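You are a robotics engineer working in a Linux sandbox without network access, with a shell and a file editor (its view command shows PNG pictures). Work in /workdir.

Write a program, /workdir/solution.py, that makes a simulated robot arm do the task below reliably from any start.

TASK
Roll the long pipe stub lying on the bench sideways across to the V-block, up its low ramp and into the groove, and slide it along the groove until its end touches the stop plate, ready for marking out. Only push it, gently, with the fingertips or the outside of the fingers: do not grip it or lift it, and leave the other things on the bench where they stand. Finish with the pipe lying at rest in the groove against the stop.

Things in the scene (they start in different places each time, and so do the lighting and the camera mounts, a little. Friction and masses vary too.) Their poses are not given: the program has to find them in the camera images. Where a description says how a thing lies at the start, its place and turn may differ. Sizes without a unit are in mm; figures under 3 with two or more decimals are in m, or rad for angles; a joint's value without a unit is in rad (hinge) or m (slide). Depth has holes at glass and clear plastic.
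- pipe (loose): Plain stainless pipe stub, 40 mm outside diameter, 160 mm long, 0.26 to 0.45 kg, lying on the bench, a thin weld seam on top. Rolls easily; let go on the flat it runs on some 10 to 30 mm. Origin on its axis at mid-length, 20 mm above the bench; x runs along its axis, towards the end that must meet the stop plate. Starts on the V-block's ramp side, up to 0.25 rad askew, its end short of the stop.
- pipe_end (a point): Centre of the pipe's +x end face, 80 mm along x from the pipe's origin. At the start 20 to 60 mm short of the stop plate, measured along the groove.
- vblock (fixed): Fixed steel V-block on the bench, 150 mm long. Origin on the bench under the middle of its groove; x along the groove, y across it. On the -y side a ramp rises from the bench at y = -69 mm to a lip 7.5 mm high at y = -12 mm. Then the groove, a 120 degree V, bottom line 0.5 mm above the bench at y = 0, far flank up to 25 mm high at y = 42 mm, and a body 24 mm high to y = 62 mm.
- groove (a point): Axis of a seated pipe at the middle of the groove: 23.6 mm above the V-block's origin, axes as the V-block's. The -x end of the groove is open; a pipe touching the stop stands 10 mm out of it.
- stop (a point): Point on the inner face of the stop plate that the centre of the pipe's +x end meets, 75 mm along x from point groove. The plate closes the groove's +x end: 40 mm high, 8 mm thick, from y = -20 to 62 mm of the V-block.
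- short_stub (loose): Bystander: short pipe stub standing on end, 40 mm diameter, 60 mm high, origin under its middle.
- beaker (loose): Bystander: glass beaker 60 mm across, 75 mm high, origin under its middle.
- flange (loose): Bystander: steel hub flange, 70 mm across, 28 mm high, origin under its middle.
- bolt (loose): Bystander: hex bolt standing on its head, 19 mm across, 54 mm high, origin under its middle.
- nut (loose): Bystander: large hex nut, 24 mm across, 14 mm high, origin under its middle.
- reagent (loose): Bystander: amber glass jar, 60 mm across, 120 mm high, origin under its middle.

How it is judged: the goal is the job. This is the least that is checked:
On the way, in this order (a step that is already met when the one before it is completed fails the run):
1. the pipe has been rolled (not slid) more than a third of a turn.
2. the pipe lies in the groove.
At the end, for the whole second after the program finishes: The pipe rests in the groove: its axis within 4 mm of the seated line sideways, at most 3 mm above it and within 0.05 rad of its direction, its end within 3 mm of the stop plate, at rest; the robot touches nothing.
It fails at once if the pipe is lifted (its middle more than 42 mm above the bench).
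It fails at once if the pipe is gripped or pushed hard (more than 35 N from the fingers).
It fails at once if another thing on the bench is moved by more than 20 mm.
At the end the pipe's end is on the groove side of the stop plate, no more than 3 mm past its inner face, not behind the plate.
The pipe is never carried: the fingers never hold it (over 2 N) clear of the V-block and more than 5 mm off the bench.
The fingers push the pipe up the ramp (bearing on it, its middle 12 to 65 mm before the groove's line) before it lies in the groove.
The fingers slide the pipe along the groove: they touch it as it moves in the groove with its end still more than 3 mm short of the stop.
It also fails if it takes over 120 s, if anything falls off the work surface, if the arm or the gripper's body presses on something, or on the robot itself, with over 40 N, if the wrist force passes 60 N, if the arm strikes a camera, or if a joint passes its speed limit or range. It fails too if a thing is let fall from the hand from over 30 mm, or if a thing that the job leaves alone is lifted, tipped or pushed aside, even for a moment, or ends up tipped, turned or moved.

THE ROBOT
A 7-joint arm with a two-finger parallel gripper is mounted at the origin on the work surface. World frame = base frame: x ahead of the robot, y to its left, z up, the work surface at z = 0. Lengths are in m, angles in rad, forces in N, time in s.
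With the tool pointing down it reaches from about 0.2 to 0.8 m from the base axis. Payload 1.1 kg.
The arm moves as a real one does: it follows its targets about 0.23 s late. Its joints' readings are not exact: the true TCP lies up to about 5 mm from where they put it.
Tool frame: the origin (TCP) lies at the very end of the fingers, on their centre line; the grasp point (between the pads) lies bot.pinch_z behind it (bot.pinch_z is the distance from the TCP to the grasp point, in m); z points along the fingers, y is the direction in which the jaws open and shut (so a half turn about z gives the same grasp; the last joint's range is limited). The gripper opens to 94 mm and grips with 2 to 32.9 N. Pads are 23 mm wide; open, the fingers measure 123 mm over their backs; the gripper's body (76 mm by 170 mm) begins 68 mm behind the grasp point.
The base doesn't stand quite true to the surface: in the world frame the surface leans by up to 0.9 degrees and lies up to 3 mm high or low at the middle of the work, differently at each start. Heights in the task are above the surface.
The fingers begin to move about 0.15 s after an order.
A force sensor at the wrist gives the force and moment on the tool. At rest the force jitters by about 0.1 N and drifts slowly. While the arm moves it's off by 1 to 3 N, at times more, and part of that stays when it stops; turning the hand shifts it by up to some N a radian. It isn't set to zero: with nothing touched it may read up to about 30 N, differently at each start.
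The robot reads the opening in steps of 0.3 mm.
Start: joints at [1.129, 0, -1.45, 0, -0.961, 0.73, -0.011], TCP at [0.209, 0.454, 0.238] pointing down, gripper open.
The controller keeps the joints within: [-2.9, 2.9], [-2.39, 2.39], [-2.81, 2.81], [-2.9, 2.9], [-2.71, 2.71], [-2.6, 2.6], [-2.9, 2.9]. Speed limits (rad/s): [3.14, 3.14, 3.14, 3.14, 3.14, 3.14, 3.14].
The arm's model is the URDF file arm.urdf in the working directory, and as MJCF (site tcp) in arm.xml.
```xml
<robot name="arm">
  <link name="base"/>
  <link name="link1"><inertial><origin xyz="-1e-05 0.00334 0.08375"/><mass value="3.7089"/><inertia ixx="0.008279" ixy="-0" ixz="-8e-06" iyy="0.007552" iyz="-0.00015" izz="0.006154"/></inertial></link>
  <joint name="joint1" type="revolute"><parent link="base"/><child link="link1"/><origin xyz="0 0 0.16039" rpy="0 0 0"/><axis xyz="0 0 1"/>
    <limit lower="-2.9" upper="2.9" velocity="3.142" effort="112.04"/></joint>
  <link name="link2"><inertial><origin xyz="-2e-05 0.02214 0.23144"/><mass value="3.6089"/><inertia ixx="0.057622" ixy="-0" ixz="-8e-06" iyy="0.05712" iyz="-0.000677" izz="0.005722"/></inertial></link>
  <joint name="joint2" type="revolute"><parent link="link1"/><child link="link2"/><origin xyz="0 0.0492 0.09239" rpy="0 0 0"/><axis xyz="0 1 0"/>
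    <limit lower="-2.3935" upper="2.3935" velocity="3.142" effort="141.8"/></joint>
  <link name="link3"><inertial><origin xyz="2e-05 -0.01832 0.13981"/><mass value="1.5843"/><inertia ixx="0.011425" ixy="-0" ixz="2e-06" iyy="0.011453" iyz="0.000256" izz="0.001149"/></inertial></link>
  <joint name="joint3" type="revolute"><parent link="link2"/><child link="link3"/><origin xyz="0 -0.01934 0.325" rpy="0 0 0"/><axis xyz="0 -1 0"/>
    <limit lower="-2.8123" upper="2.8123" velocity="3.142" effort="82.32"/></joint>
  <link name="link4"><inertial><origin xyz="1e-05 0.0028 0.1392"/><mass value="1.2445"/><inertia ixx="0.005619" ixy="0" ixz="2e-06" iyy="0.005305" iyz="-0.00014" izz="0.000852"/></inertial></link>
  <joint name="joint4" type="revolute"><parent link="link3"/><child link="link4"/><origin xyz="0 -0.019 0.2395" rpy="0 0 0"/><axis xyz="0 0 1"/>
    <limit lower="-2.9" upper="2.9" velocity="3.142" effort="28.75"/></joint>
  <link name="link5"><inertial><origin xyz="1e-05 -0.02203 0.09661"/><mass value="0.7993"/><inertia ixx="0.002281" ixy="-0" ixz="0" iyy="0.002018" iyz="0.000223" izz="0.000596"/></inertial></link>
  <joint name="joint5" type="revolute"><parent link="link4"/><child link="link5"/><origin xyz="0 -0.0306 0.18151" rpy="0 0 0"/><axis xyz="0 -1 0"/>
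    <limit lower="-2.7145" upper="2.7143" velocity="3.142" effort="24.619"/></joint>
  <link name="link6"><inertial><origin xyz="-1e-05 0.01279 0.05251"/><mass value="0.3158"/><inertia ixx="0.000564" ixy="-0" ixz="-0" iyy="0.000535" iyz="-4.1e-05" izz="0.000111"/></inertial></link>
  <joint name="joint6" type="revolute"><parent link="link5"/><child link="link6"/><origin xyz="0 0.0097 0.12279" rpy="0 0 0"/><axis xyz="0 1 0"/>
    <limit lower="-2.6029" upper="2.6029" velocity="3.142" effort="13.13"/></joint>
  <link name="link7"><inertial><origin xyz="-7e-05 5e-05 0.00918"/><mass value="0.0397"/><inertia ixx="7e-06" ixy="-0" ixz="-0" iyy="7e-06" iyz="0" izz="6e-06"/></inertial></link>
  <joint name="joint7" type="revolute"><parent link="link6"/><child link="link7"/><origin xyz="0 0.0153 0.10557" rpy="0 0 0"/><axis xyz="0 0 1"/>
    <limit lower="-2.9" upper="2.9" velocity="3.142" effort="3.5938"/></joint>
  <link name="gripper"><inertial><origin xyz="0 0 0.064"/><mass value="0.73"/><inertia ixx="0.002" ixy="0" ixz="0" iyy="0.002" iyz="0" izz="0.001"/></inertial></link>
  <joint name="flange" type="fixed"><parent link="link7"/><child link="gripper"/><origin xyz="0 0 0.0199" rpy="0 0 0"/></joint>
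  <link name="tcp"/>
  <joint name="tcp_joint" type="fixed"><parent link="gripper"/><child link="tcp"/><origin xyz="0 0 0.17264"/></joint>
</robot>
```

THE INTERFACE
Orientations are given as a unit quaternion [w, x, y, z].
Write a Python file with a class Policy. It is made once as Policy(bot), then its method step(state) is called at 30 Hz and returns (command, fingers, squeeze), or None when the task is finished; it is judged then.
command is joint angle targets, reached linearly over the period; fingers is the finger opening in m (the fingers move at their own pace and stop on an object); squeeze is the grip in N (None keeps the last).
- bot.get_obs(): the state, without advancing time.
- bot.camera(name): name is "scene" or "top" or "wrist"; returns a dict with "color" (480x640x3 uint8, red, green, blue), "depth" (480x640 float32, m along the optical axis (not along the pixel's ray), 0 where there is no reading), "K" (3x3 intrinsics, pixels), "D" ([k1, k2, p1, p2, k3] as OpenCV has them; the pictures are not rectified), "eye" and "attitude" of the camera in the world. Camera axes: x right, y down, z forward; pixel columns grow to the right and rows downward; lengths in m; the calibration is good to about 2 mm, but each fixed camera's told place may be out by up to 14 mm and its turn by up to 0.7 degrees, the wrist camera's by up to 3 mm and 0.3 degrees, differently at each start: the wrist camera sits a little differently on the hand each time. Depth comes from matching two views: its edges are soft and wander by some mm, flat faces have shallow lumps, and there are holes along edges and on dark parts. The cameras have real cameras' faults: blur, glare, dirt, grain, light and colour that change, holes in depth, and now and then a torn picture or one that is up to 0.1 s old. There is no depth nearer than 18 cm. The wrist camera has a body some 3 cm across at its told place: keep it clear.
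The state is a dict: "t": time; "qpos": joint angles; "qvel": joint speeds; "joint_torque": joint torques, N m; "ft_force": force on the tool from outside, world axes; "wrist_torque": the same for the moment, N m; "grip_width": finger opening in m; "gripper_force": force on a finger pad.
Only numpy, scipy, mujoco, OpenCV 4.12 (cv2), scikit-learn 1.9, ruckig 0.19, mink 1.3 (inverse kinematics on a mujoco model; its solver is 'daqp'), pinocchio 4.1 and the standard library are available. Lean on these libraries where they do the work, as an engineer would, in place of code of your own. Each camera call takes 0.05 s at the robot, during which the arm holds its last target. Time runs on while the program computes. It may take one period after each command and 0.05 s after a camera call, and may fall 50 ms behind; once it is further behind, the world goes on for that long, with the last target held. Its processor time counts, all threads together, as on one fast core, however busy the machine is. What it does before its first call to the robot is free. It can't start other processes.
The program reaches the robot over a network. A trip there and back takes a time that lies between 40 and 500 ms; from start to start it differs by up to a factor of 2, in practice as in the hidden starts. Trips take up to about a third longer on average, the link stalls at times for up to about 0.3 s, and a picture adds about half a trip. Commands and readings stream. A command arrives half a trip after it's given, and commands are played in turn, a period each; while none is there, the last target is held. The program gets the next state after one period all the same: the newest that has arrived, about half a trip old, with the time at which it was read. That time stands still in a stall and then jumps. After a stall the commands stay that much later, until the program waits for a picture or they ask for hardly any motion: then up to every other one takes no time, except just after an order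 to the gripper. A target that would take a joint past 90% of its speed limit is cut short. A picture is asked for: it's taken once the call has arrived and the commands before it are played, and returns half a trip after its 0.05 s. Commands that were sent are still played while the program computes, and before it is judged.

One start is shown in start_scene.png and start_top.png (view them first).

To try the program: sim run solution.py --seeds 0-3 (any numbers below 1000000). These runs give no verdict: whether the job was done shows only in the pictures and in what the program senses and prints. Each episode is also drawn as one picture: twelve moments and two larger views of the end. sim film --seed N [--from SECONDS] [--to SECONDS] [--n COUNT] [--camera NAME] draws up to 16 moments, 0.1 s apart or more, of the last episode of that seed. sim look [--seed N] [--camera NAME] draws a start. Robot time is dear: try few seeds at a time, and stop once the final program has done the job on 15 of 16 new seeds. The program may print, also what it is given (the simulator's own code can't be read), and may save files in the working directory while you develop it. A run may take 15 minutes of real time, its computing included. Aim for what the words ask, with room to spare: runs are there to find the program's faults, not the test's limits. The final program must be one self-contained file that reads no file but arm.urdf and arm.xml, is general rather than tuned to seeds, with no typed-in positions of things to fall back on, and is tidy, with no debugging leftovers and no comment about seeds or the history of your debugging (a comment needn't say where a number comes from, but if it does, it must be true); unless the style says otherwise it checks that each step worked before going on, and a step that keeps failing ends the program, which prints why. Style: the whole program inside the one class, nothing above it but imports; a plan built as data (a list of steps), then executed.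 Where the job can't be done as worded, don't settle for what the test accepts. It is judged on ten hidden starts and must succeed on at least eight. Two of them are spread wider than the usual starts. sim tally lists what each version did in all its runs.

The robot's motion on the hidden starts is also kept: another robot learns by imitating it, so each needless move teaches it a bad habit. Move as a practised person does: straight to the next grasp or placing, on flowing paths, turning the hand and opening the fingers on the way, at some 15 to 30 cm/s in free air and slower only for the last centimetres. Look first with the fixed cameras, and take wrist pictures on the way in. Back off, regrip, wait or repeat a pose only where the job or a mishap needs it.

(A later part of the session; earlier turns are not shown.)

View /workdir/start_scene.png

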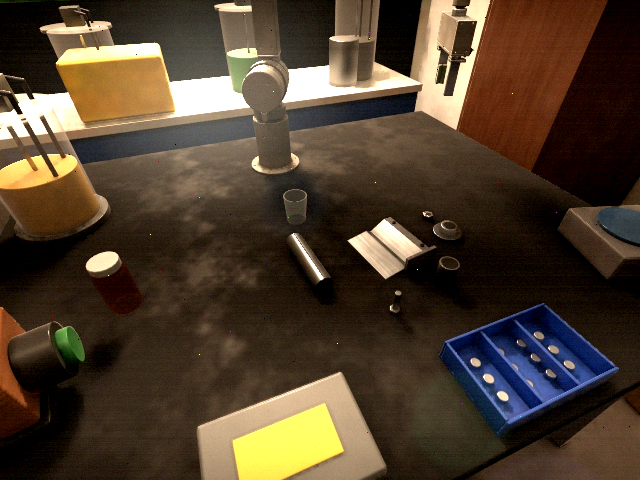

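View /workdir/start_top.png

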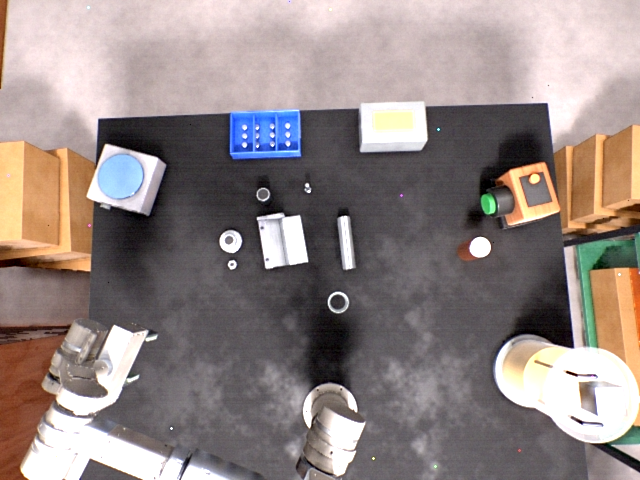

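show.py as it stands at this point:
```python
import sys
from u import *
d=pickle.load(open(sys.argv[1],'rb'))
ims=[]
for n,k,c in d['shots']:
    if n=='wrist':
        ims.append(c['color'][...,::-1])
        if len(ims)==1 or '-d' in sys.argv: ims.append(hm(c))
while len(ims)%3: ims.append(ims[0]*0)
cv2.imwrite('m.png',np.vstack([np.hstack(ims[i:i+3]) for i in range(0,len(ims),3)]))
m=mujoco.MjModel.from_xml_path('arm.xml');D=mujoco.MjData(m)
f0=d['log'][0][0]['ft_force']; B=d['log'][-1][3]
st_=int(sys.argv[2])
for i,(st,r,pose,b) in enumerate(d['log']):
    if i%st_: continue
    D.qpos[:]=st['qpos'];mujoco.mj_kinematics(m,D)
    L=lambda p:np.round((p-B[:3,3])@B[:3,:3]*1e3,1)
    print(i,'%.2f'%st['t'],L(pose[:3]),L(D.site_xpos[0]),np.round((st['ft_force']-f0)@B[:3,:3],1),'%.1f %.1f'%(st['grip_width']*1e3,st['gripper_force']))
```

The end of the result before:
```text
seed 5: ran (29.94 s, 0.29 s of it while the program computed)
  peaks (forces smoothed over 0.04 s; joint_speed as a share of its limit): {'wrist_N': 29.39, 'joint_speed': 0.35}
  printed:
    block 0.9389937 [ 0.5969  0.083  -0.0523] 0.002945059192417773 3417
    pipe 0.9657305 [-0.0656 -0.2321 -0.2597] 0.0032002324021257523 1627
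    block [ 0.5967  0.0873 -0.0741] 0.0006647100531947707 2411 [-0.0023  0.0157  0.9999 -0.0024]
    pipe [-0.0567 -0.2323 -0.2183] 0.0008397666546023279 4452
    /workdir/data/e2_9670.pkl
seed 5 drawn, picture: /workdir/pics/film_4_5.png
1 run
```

```bash
cd /workdir; python show.py data/e2_9670.pkl 6 | tail -n +20
```

View /workdir/m.png

```text
114 4.86 [ -59.2 -277.9  178.1] [ -59.8 -277.2  195.7] [ 0.2 -0.3  0.3] 94.1 0.0
120 5.05 [ -58.3 -279.   137.4] [ -59.6 -277.3  195.6] [-0.3 -0.6 -0.1] 94.1 0.0
126 5.25 [ -57.4 -280.2   94. ] [ -57.  -281.7  191.3] [ 0.2 -0.7  1. ] 94.1 0.0
132 5.45 [ -56.8 -283.    56.9] [ -58.2 -283.4  162.7] [-0.  -0.2 -1.2] 94.1 0.0
138 5.66 [ -56.7 -288.6   31.9] [ -58.9 -284.5  121.3] [-0.8 -0.5 -0.9] 94.1 0.0
144 5.85 [ -56.7 -292.3   17.6] [ -57.1 -285.7   86.6] [ 1.  -0.2  1.5] 94.1 0.0
150 6.04 [ -56.7 -292.8   16. ] [ -55.7 -287.3   55.3] [ 1.1 -0.3 -0.7] 94.1 0.0
156 6.26 [ -56.7 -292.8   16. ] [ -55.7 -291.4   29.9] [-0.1  0.4 -0.9] 94.1 0.0
162 6.44 [ -56.7 -292.8   16. ] [ -56.5 -292.7   19.6] [ 0.3  0.5 -0.7] 94.1 0.0
168 7.09 [ -56.7 -292.4   16. ] [ -56.5 -292.7   16.1] [ 0.   0.2 -0.2] 94.1 0.0
174 7.32 [ -56.7 -288.7   16. ] [ -56.5 -292.7   16. ] [ 0.   0.2 -0.1] 94.1 0.0
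180 7.52 [ -56.7 -282.8   16. ] [ -56.5 -292.7   16.1] [ 0.   0.1 -0.5] 94.1 0.0
186 7.71 [ -56.7 -276.8   16. ] [ -56.1 -291.1   15.9] [-0.2 -0.3 -0.4] 94.1 0.0
192 7.92 [ -56.7 -270.8   16. ] [ -55.  -286.4   15.6] [ 0.5  0.1 -0.5] 94.1 0.0
198 8.12 [ -56.7 -264.8   16. ] [ -54.8 -282.    16. ] [ 2.  -4.6  5.4] 94.1 3.0
204 8.32 [ -56.7 -258.8   16. ] [ -54.3 -278.3   16.7] [ 2.7 -8.2 12.1] 94.1 6.1
210 8.53 [ -56.7 -252.8   16. ] [ -53.6 -274.8   17.6] [  3.1 -12.6  19.2] 94.1 9.5
216 8.72 [ -56.7 -247.2   16. ] [ -53.  -271.4   19.2] [  4.3 -16.3  24.3] 94.1 12.0
222 8.92 [ -56.7 -245.1   16. ] [ -52.2 -265.5   19.5] [  4.4 -13.5  21.4] 94.1 10.4
228 9.11 [ -56.7 -245.    16. ] [ -51.8 -259.8   19.5] [  4.9 -12.3  20.9] 94.1 10.1
234 9.32 [ -56.7 -245.    16. ] [ -52.4 -254.1   18.9] [ 3.8 -6.9 12. ] 94.1 5.8
240 9.51 [ -56.7 -245.    16. ] [ -52.9 -251.1   18.4] [ 3.7 -9.1 13.3] 94.1 7.0
246 10.19 [ -56.7 -242.2   15.6] [ -52.9 -251.    18.5] [ 4.1 -9.4 13.9] 94.1 7.3
252 10.39 [ -56.7 -233.4   14.4] [ -52.9 -251.    18.5] [ 4.  -9.3 14.1] 94.1 7.3
258 10.57 [ -56.7 -223.4   13. ] [ -52.9 -249.9   18.6] [  4.8 -12.4  17.4] 94.1 8.9
264 10.80 [ -56.7 -213.3   11.7] [ -59.2 -239.1   12.5] [ 4.  -8.8 12.7] 94.1 6.4
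270 11.00 [ -56.7 -202.3   11. ] [ -65.6 -225.4    5.9] [ 0.1 -0.6  0.7] 94.1 0.4
276 11.19 [ -56.7 -190.3   11. ] [ -66.2 -213.     6.1] [ 0.3 -0.4  0.3] 94.1 0.0
282 11.39 [ -56.7 -178.3   11. ] [ -65.4 -203.     5.4] [-0.2 -0.5 -0. ] 94.1 0.0
288 11.59 [ -56.7 -166.3   11. ] [ -63.  -193.5    6.8] [-0.  -0.8  0.7] 94.1 0.3
294 11.79 [ -56.7 -154.3   11. ] [ -58.2 -188.2    8.7] [-0.8 -1.5  0.2] 94.1 0.0
300 11.99 [ -56.7 -142.3   11. ] [ -56.1 -178.1   10.8] [ 0.5 -1.8  0.6] 94.1 0.4
306 12.19 [ -56.7 -130.3   11. ] [ -56.7 -163.1   11. ] [ 0.4 -0.7  0.6] 94.1 0.0
312 12.39 [ -56.7 -118.3   11. ] [ -56.6 -151.    11.1] [ 0.5 -1.7  0.6] 94.1 0.3
318 12.60 [ -56.7 -106.5   11.1] [ -56.6 -138.4   11.1] [ 0.  -0.6  0.3] 94.1 0.1
324 12.79 [-56.7 -95.7  11.7] [ -56.6 -127.1   11. ] [ 0.  -1.2  0.6] 94.1 0.1
330 12.98 [-56.7 -85.7  12.7] [ -56.6 -115.5   11. ] [-0.7 -0.9  0.1] 94.1 0.1
336 13.20 [-56.7 -75.8  13.7] [ -56.7 -103.    11.3] [ 0.1 -0.3 -0.9] 94.1 0.1
342 13.39 [-56.7 -65.8  14.8] [-56.2 -94.   12.2] [-0.5 -3.3  1.2] 94.1 0.9
348 13.59 [-56.7 -55.9  15.8] [-56.7 -83.1  13. ] [-0.6 -2.4  1.1] 94.1 1.3
354 13.79 [-56.7 -46.4  16.6] [-56.6 -73.1  14. ] [-0.3 -2.3  0.6] 94.1 0.6
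360 13.98 [-56.7 -39.4  16.4] [-56.6 -63.5  15. ] [ 0.4 -3.   0.3] 94.1 0.6
366 14.18 [-56.7 -36.   16. ] [-56.7 -53.6  16. ] [-0.2 -2.3  0.5] 94.1 0.5
372 14.40 [-56.7 -35.7  16. ] [-56.8 -43.9  16.5] [ 0.5 -1.1  0.8] 94.1 0.1
378 14.59 [-56.7 -35.7  16. ] [-56.9 -38.   16.2] [ 0.  -0.5 -0. ] 94.1 0.0
384 14.79 [-56.7 -35.7  16. ] [-56.7 -35.9  16.1] [-0.4 -1.   0.2] 94.1 0.0
390 15.47 [-56.7 -37.7  17.4] [-56.6 -35.5  16.1] [-0.4 -0.6  0.3] 94.1 0.0
396 15.67 [-57.8 -48.7  26.7] [-56.7 -35.5  16. ] [-0.1 -1.   0.4] 94.1 0.0
402 15.88 [-69.7 -56.9  50.8] [-56.6 -35.5  16.1] [-0.1 -0.8  0.2] 94.1 0.0
408 16.07 [-89.4 -59.   82.9] [-56.5 -36.7  19.7] [-0.  -0.4  0. ] 93.7 0.0
414 16.27 [-99.4 -59.9  99. ] [-61.7 -51.9  34.2] [ 0.5 -1.6 -0.1] 82.5 0.0
420 16.47 [-100.  -60.  100.] [-73.3 -61.   62.4] [ 1.1 -0.2  0.2] 48.8 0.0
426 16.67 [-100.  -60.  100.] [-88.3 -62.2  89.1] [-0.3 -0.2  0.3] 10.6 0.0
432 16.88 [-100.  -60.  100.] [-96.1 -61.7  99.3] [-0.3 -0.2  0.1] 0.3 0.0
438 17.55 [-105.4  -55.2   97.6] [-100.4  -60.   100.1] [-0.1 -0.2  0.1] 0.3 0.0
444 17.73 [-128.2  -34.6   87.3] [-100.   -59.9  100.1] [-0.1 -0.3 -0.1] 0.3 0.0
450 17.93 [-154.7  -10.8   74.2] [-101.7  -58.7   98.9] [ 0.4 -1.1 -0.1] 0.3 0.0
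456 18.15 [-166.2   -0.4   57.2] [-115.1  -46.6   93.1] [-0.2 -1.   0.6] 0.3 0.0
462 18.35 [-166.7   -0.    37.3] [-138.4  -25.2   82.5] [-0.4  0.5  0.5] 0.3 0.0
468 18.54 [-166.7    0.    20.1] [-158.3   -8.1   69. ] [ 0.6 -0.3 -0.7] 0.3 0.0
474 18.75 [-166.7    0.    15. ] [-164.5   -1.2   53.5] [ 0.3 -0.5  0.1] 0.3 0.0
480 18.94 [-166.7    0.    15. ] [-165.7   -0.4   34.2] [ 0.5  0.2 -0.5] 0.3 0.0
486 19.14 [-166.7    0.    15. ] [-166.8   -0.6   19.8] [-0.1 -0.2 -0.1] 0.3 0.0
492 19.81 [-166.6    0.    15. ] [-166.5   -0.4   15.1] [ 0.3 -0.3  0.4] 0.3 0.0
498 20.02 [-163.5    0.    15. ] [-166.5   -0.4   15. ] [ 0.4 -0.3  0.5] 0.3 0.0
504 20.22 [-156.    0.   15.] [-166.6   -0.4   15. ] [ 0.4 -0.3  0.3] 0.3 0.0
510 20.43 [-148.    0.   15.] [-166.9    0.    13.7] [-0.1 -0.5  0.2] 0.3 0.0
516 20.61 [-140.    0.   15.] [-165.     0.5   11.9] [ 0.1  0.3 -0.2] 0.3 0.0
522 20.81 [-132.    0.   15.] [-157.6    2.2   13.1] [-2.9 -0.4 -1.7] 0.3 0.9
528 21.02 [-124.    0.   15.] [-146.9    1.2   14.5] [-2.3 -0.3 -0.2] 0.3 1.0
534 21.22 [-116.    0.   15.] [-138.3    0.5   15. ] [-1.9 -0.1  0.2] 0.3 1.3
540 21.42 [-109.5    0.    15. ] [-130.1    0.3   15.1] [-3.1  0.9  0.5] 0.3 1.5
546 21.62 [-108.    0.   15.] [-121.7    0.3   15.1] [-3.5  1.1  1.1] 0.3 1.7
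552 21.82 [-108.    0.   15.] [-114.4    0.3   15.2] [-3.5  1.2  1.6] 0.3 1.9
558 22.00 [-108.    0.   15.] [-110.     0.3   15.1] [-4.2  1.   2.4] 0.3 2.2
564 22.22 [-108.    0.   15.] [-108.4    0.3   15.1] [-4.3  1.5  2.3] 0.3 2.2
570 22.43 [-107.9   -0.    15. ] [-108.2    0.2   15.1] [-4.6  1.9  2.8] 0.3 2.3
576 22.62 [-107.3    0.    15. ] [-108.2    0.3   15. ] [-5.   1.7  2.9] 0.3 2.4
582 22.82 [-106.7    0.    15. ] [-108.1    0.3   15.1] [-5.1  1.7  2.9] 0.3 2.5
588 23.02 [-106.1    0.    15. ] [-107.9    0.3   15.1] [-4.9  1.   3.1] 0.3 2.5
594 23.22 [-105.5    0.    15. ] [-107.7    0.3   15.1] [-5.4  0.7  3.7] 0.3 2.6
600 23.43 [-104.9    0.    15. ] [-107.1    0.4   15.1] [-5.1 -0.2  3.6] 0.3 2.6
606 23.62 [-104.3   -0.    15. ] [-106.     0.3   15.1] [-4.8  1.7  2.7] 0.3 2.4
612 23.81 [-103.7   -0.    15. ] [-105.4    0.2   15. ] [-5.   1.4  2.8] 0.3 2.5
618 24.00 [-103.1   -0.    15. ] [-105.1    0.2   15. ] [-4.9  1.4  2.8] 0.3 2.5
624 24.22 [-102.5    0.    15. ] [-104.4    0.2   15.1] [-5.5  1.7  3.5] 0.3 2.7
630 24.42 [-101.9    0.    15. ] [-103.7    0.2   15.1] [-5.1  1.2  2.9] 0.3 2.5
636 24.62 [-101.3    0.    15. ] [-103.6    0.2   15.1] [-6.5  1.8  4.1] 0.3 3.2
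642 24.82 [-100.7    0.    15. ] [-103.6    0.2   15. ] [-8.   2.1  5.7] 0.3 4.1
648 25.02 [-100.1    0.    15. ] [-103.6    0.2   15.1] [-9.8  2.5  7.4] 0.3 5.0
654 25.23 [-99.7   0.   15. ] [-103.6    0.2   15.1] [-11.5   2.5   8.6] 0.3 5.9
660 25.43 [-99.7   0.   15. ] [-103.7    0.2   15.1] [-13.4   2.8  10. ] 0.3 6.8
666 25.61 [-99.7   0.   15. ] [-103.7    0.1   15.1] [-15.    3.1  11.6] 0.3 7.6
672 25.81 [-99.7   0.   15. ] [-103.7    0.1   15.1] [-15.8   2.8  12.1] 0.3 7.9
678 26.51 [-100.8   -0.    15.4] [-103.7    0.1   15.1] [-16.1   2.7  12.4] 0.3 8.0
684 26.72 [-107.5   -0.1   17.8] [-103.7    0.1   15.1] [-15.6   2.8  12.4] 0.3 8.0
690 26.91 [-111.7   -3.1   32.1] [-103.7    0.1   15.1] [-15.7   2.8  12.2] 0.3 8.0
696 27.11 [-106.3  -11.7   66.6] [-103.7    0.1   15.3] [-8.7  2.9  0.7] 0.3 4.5
702 27.29 [-101.   -18.7   94.8] [-103.5    0.    20.4] [ 0.4 -0.1 -0.1] 0.3 0.0
708 27.51 [-100.  -20.  100.] [-110.7   -6.4   41.6] [-0.5 -0.1 -0.2] 0.3 0.0
714 27.70 [-100.  -20.  100.] [-104.2  -13.3   74.1] [-0.  -0.7  1.1] 0.3 0.0
720 27.91 [-100.  -20.  100.] [-100.3  -18.2   94.6] [ 0.1 -0.2  0.3] 0.3 0.0
```

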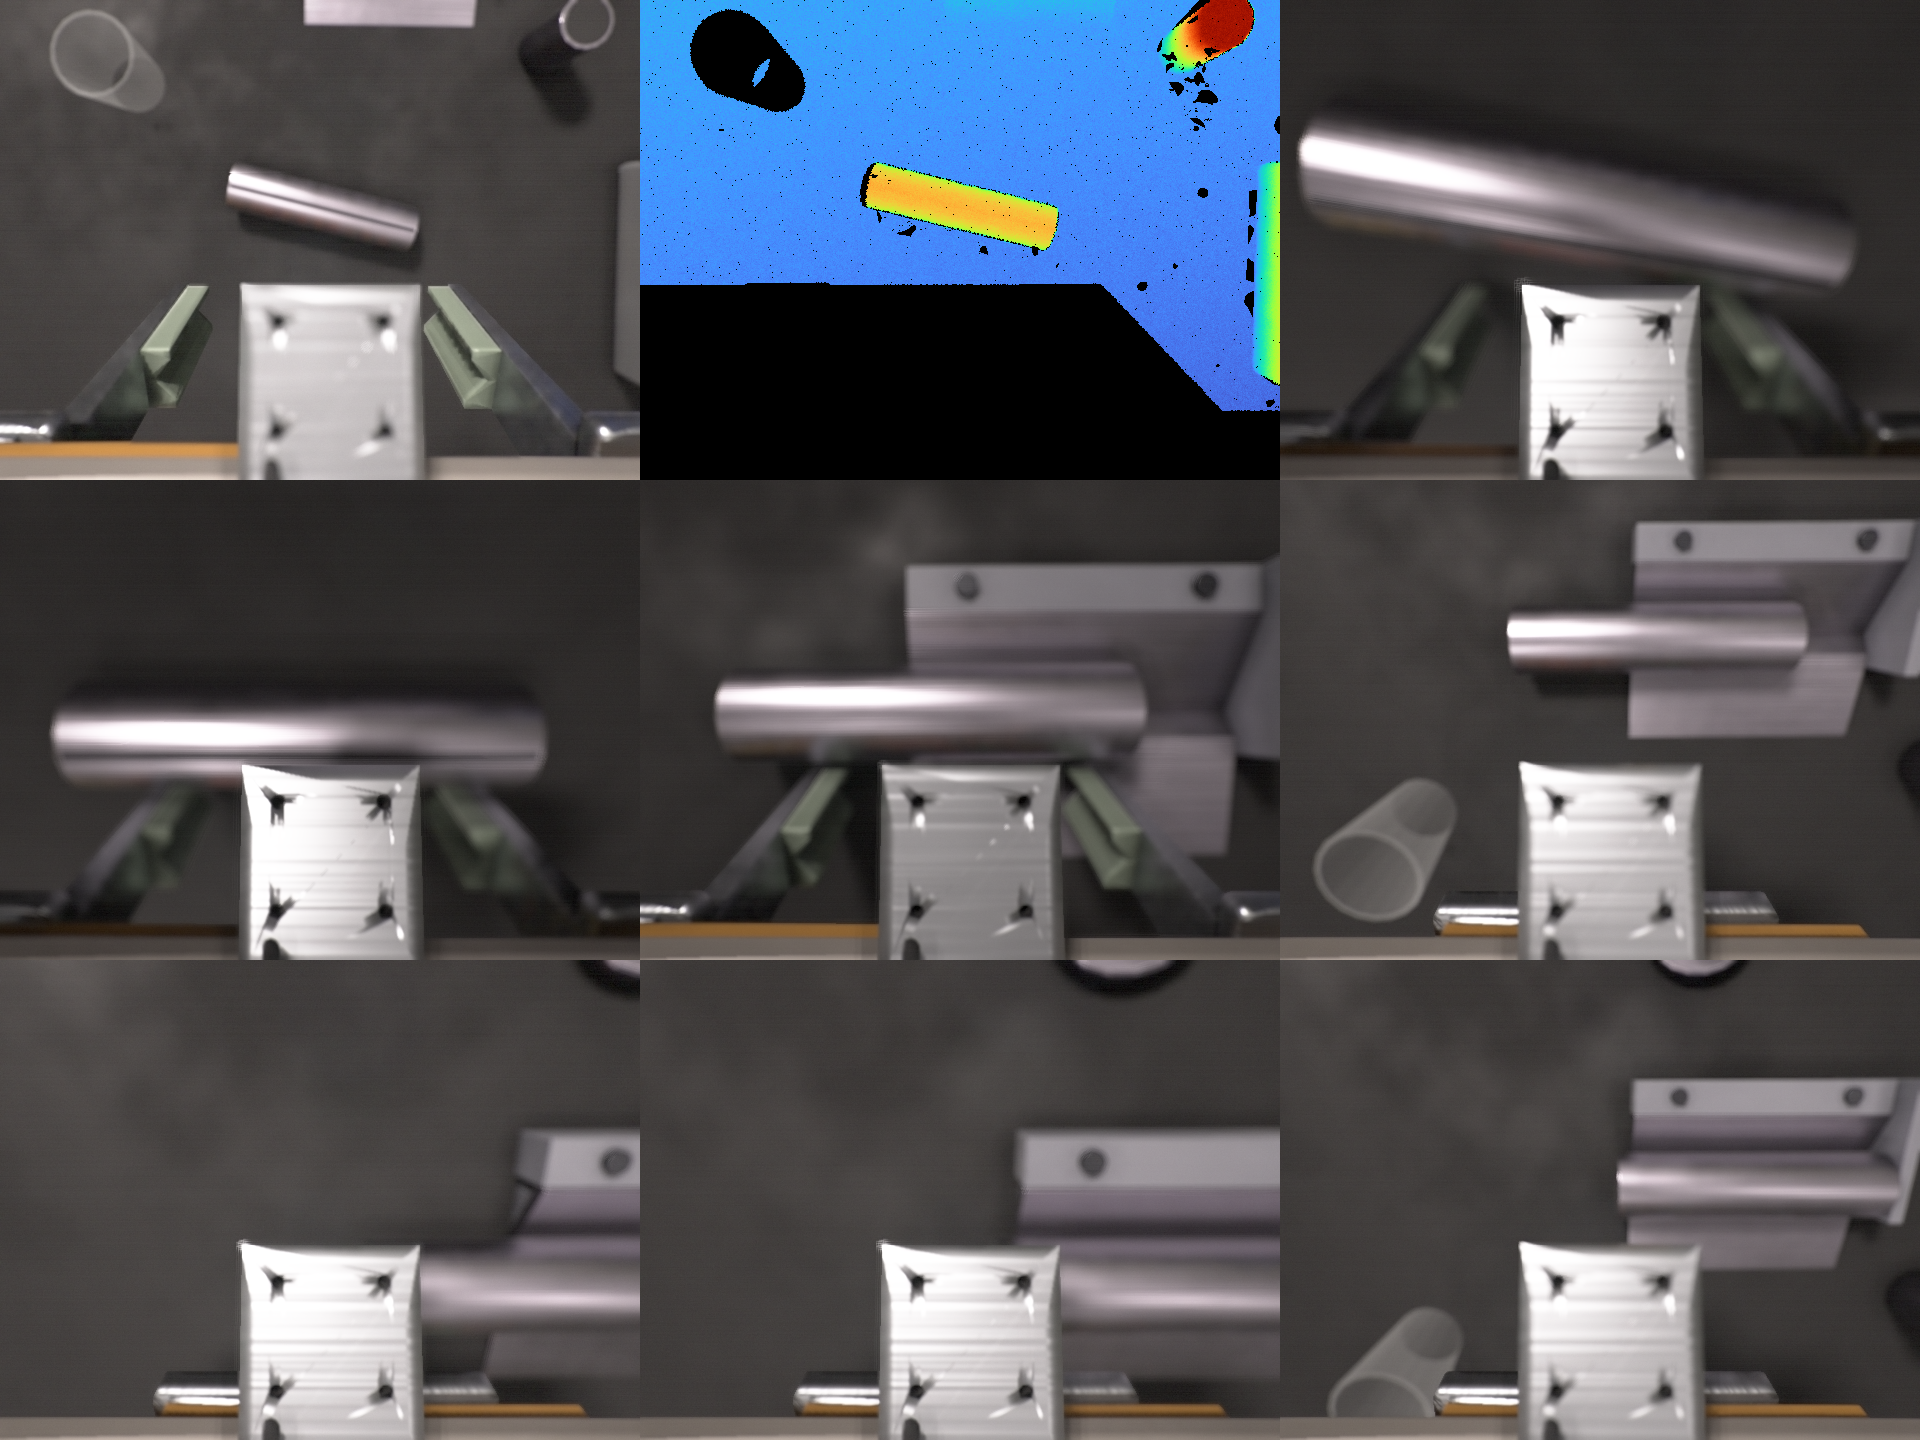

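```bash
cd /workdir; time (seq 10 57 | xargs -P4 -I{} sim look --seed {} --camera top >/dev/null); python -c "
import cv2,numpy as np
ims=[]
for i in range(10,58):
    im=cv2.imread(f'pics/look_{i}.png')[120:340,200:440].copy(); cv2.putText(im,str(i),(3,210),0,.6,(0,0,255),2); ims.append(im)
cv2.imwrite('m.png',np.vstack([np.hstack(ims[i:i+8]) for i in range(0,48,8)]))"
```

View /workdir/m.png

```text

real	1m16.264s
user	0m2.843s
sys	0m0.970s
[ WARN:0@0.738] global loadsave.cpp:275 findDecoder imread_('pics/look_55.png'): can't open/read file: check file path/integrity
Traceback (most recent call last):
  File "<string>", line 5, in <module>
    im=cv2.imread(f'pics/look_{i}.png')[120:340,200:440].copy(); cv2.putText(im,str(i),(3,210),0,.6,(0,0,255),2); ims.append(im)
       ~~~~~~~~~~~~~~~~~~~~~~~~~~~~~~~~^^^^^^^^^^^^^^^^^
TypeError: 'NoneType' object is not subscriptable
```

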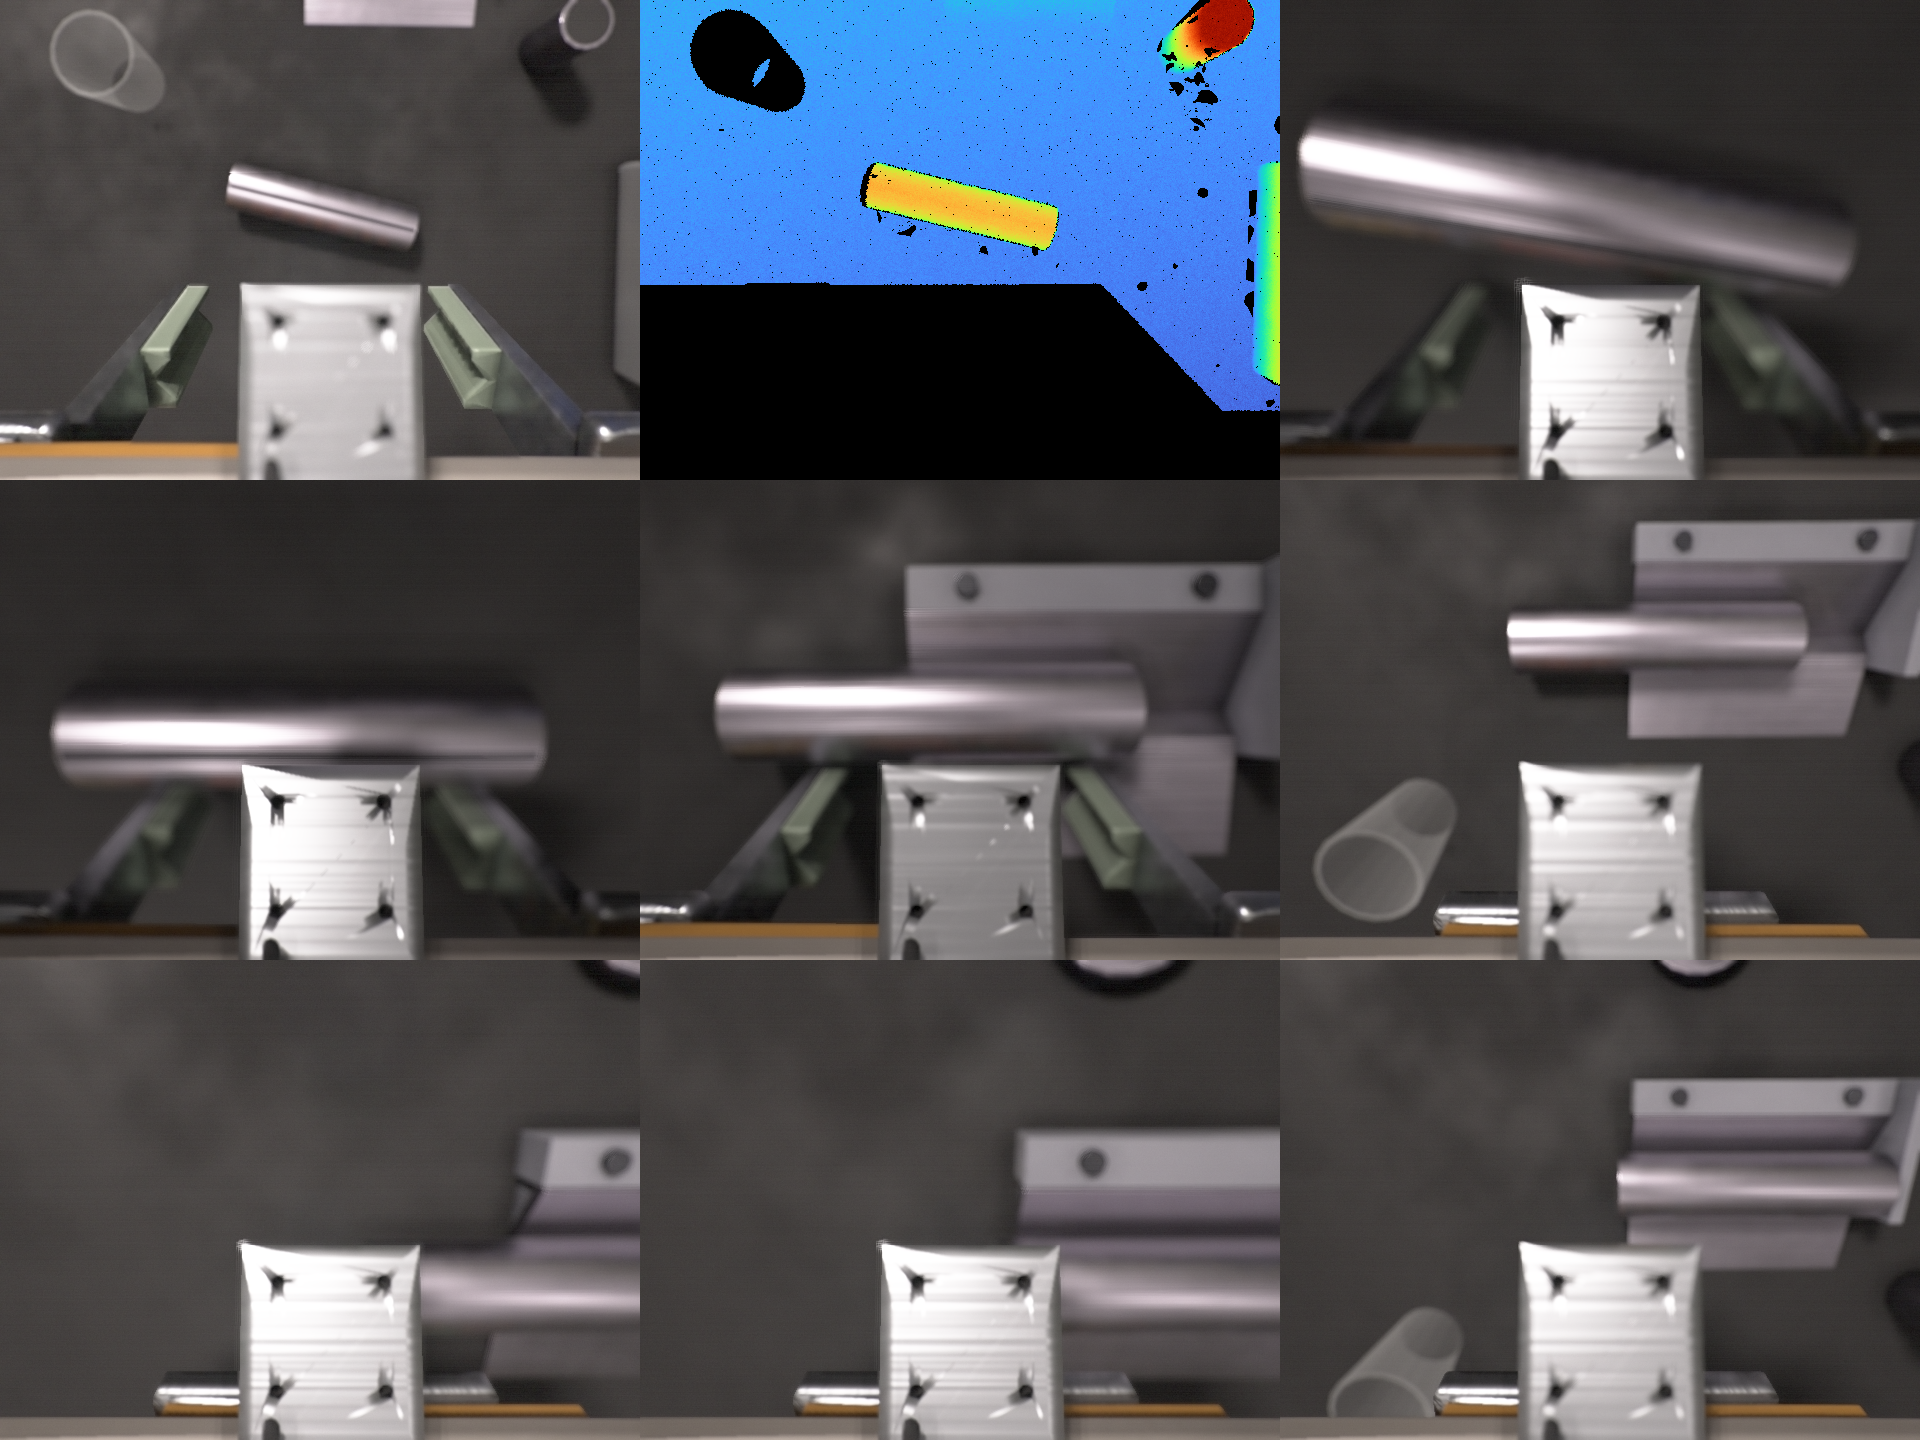

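```bash
cd /workdir; ls pics | wc -l; python -c "
import cv2,numpy as np,os
ims=[]
for i in range(10,58):
    f=f'pics/look_{i}.png'
    im=cv2.imread(f)[120:340,200:440].copy() if os.path.exists(f) else np.zeros((220,240,3),'u1'); cv2.putText(im,str(i),(3,210),0,.6,(0,0,255),2); ims.append(im)
cv2.imwrite('m.png',np.vstack([np.hstack(ims[i:i+8]) for i in range(0,48,8)]))"
```

View /workdir/m.png

```text
56
```

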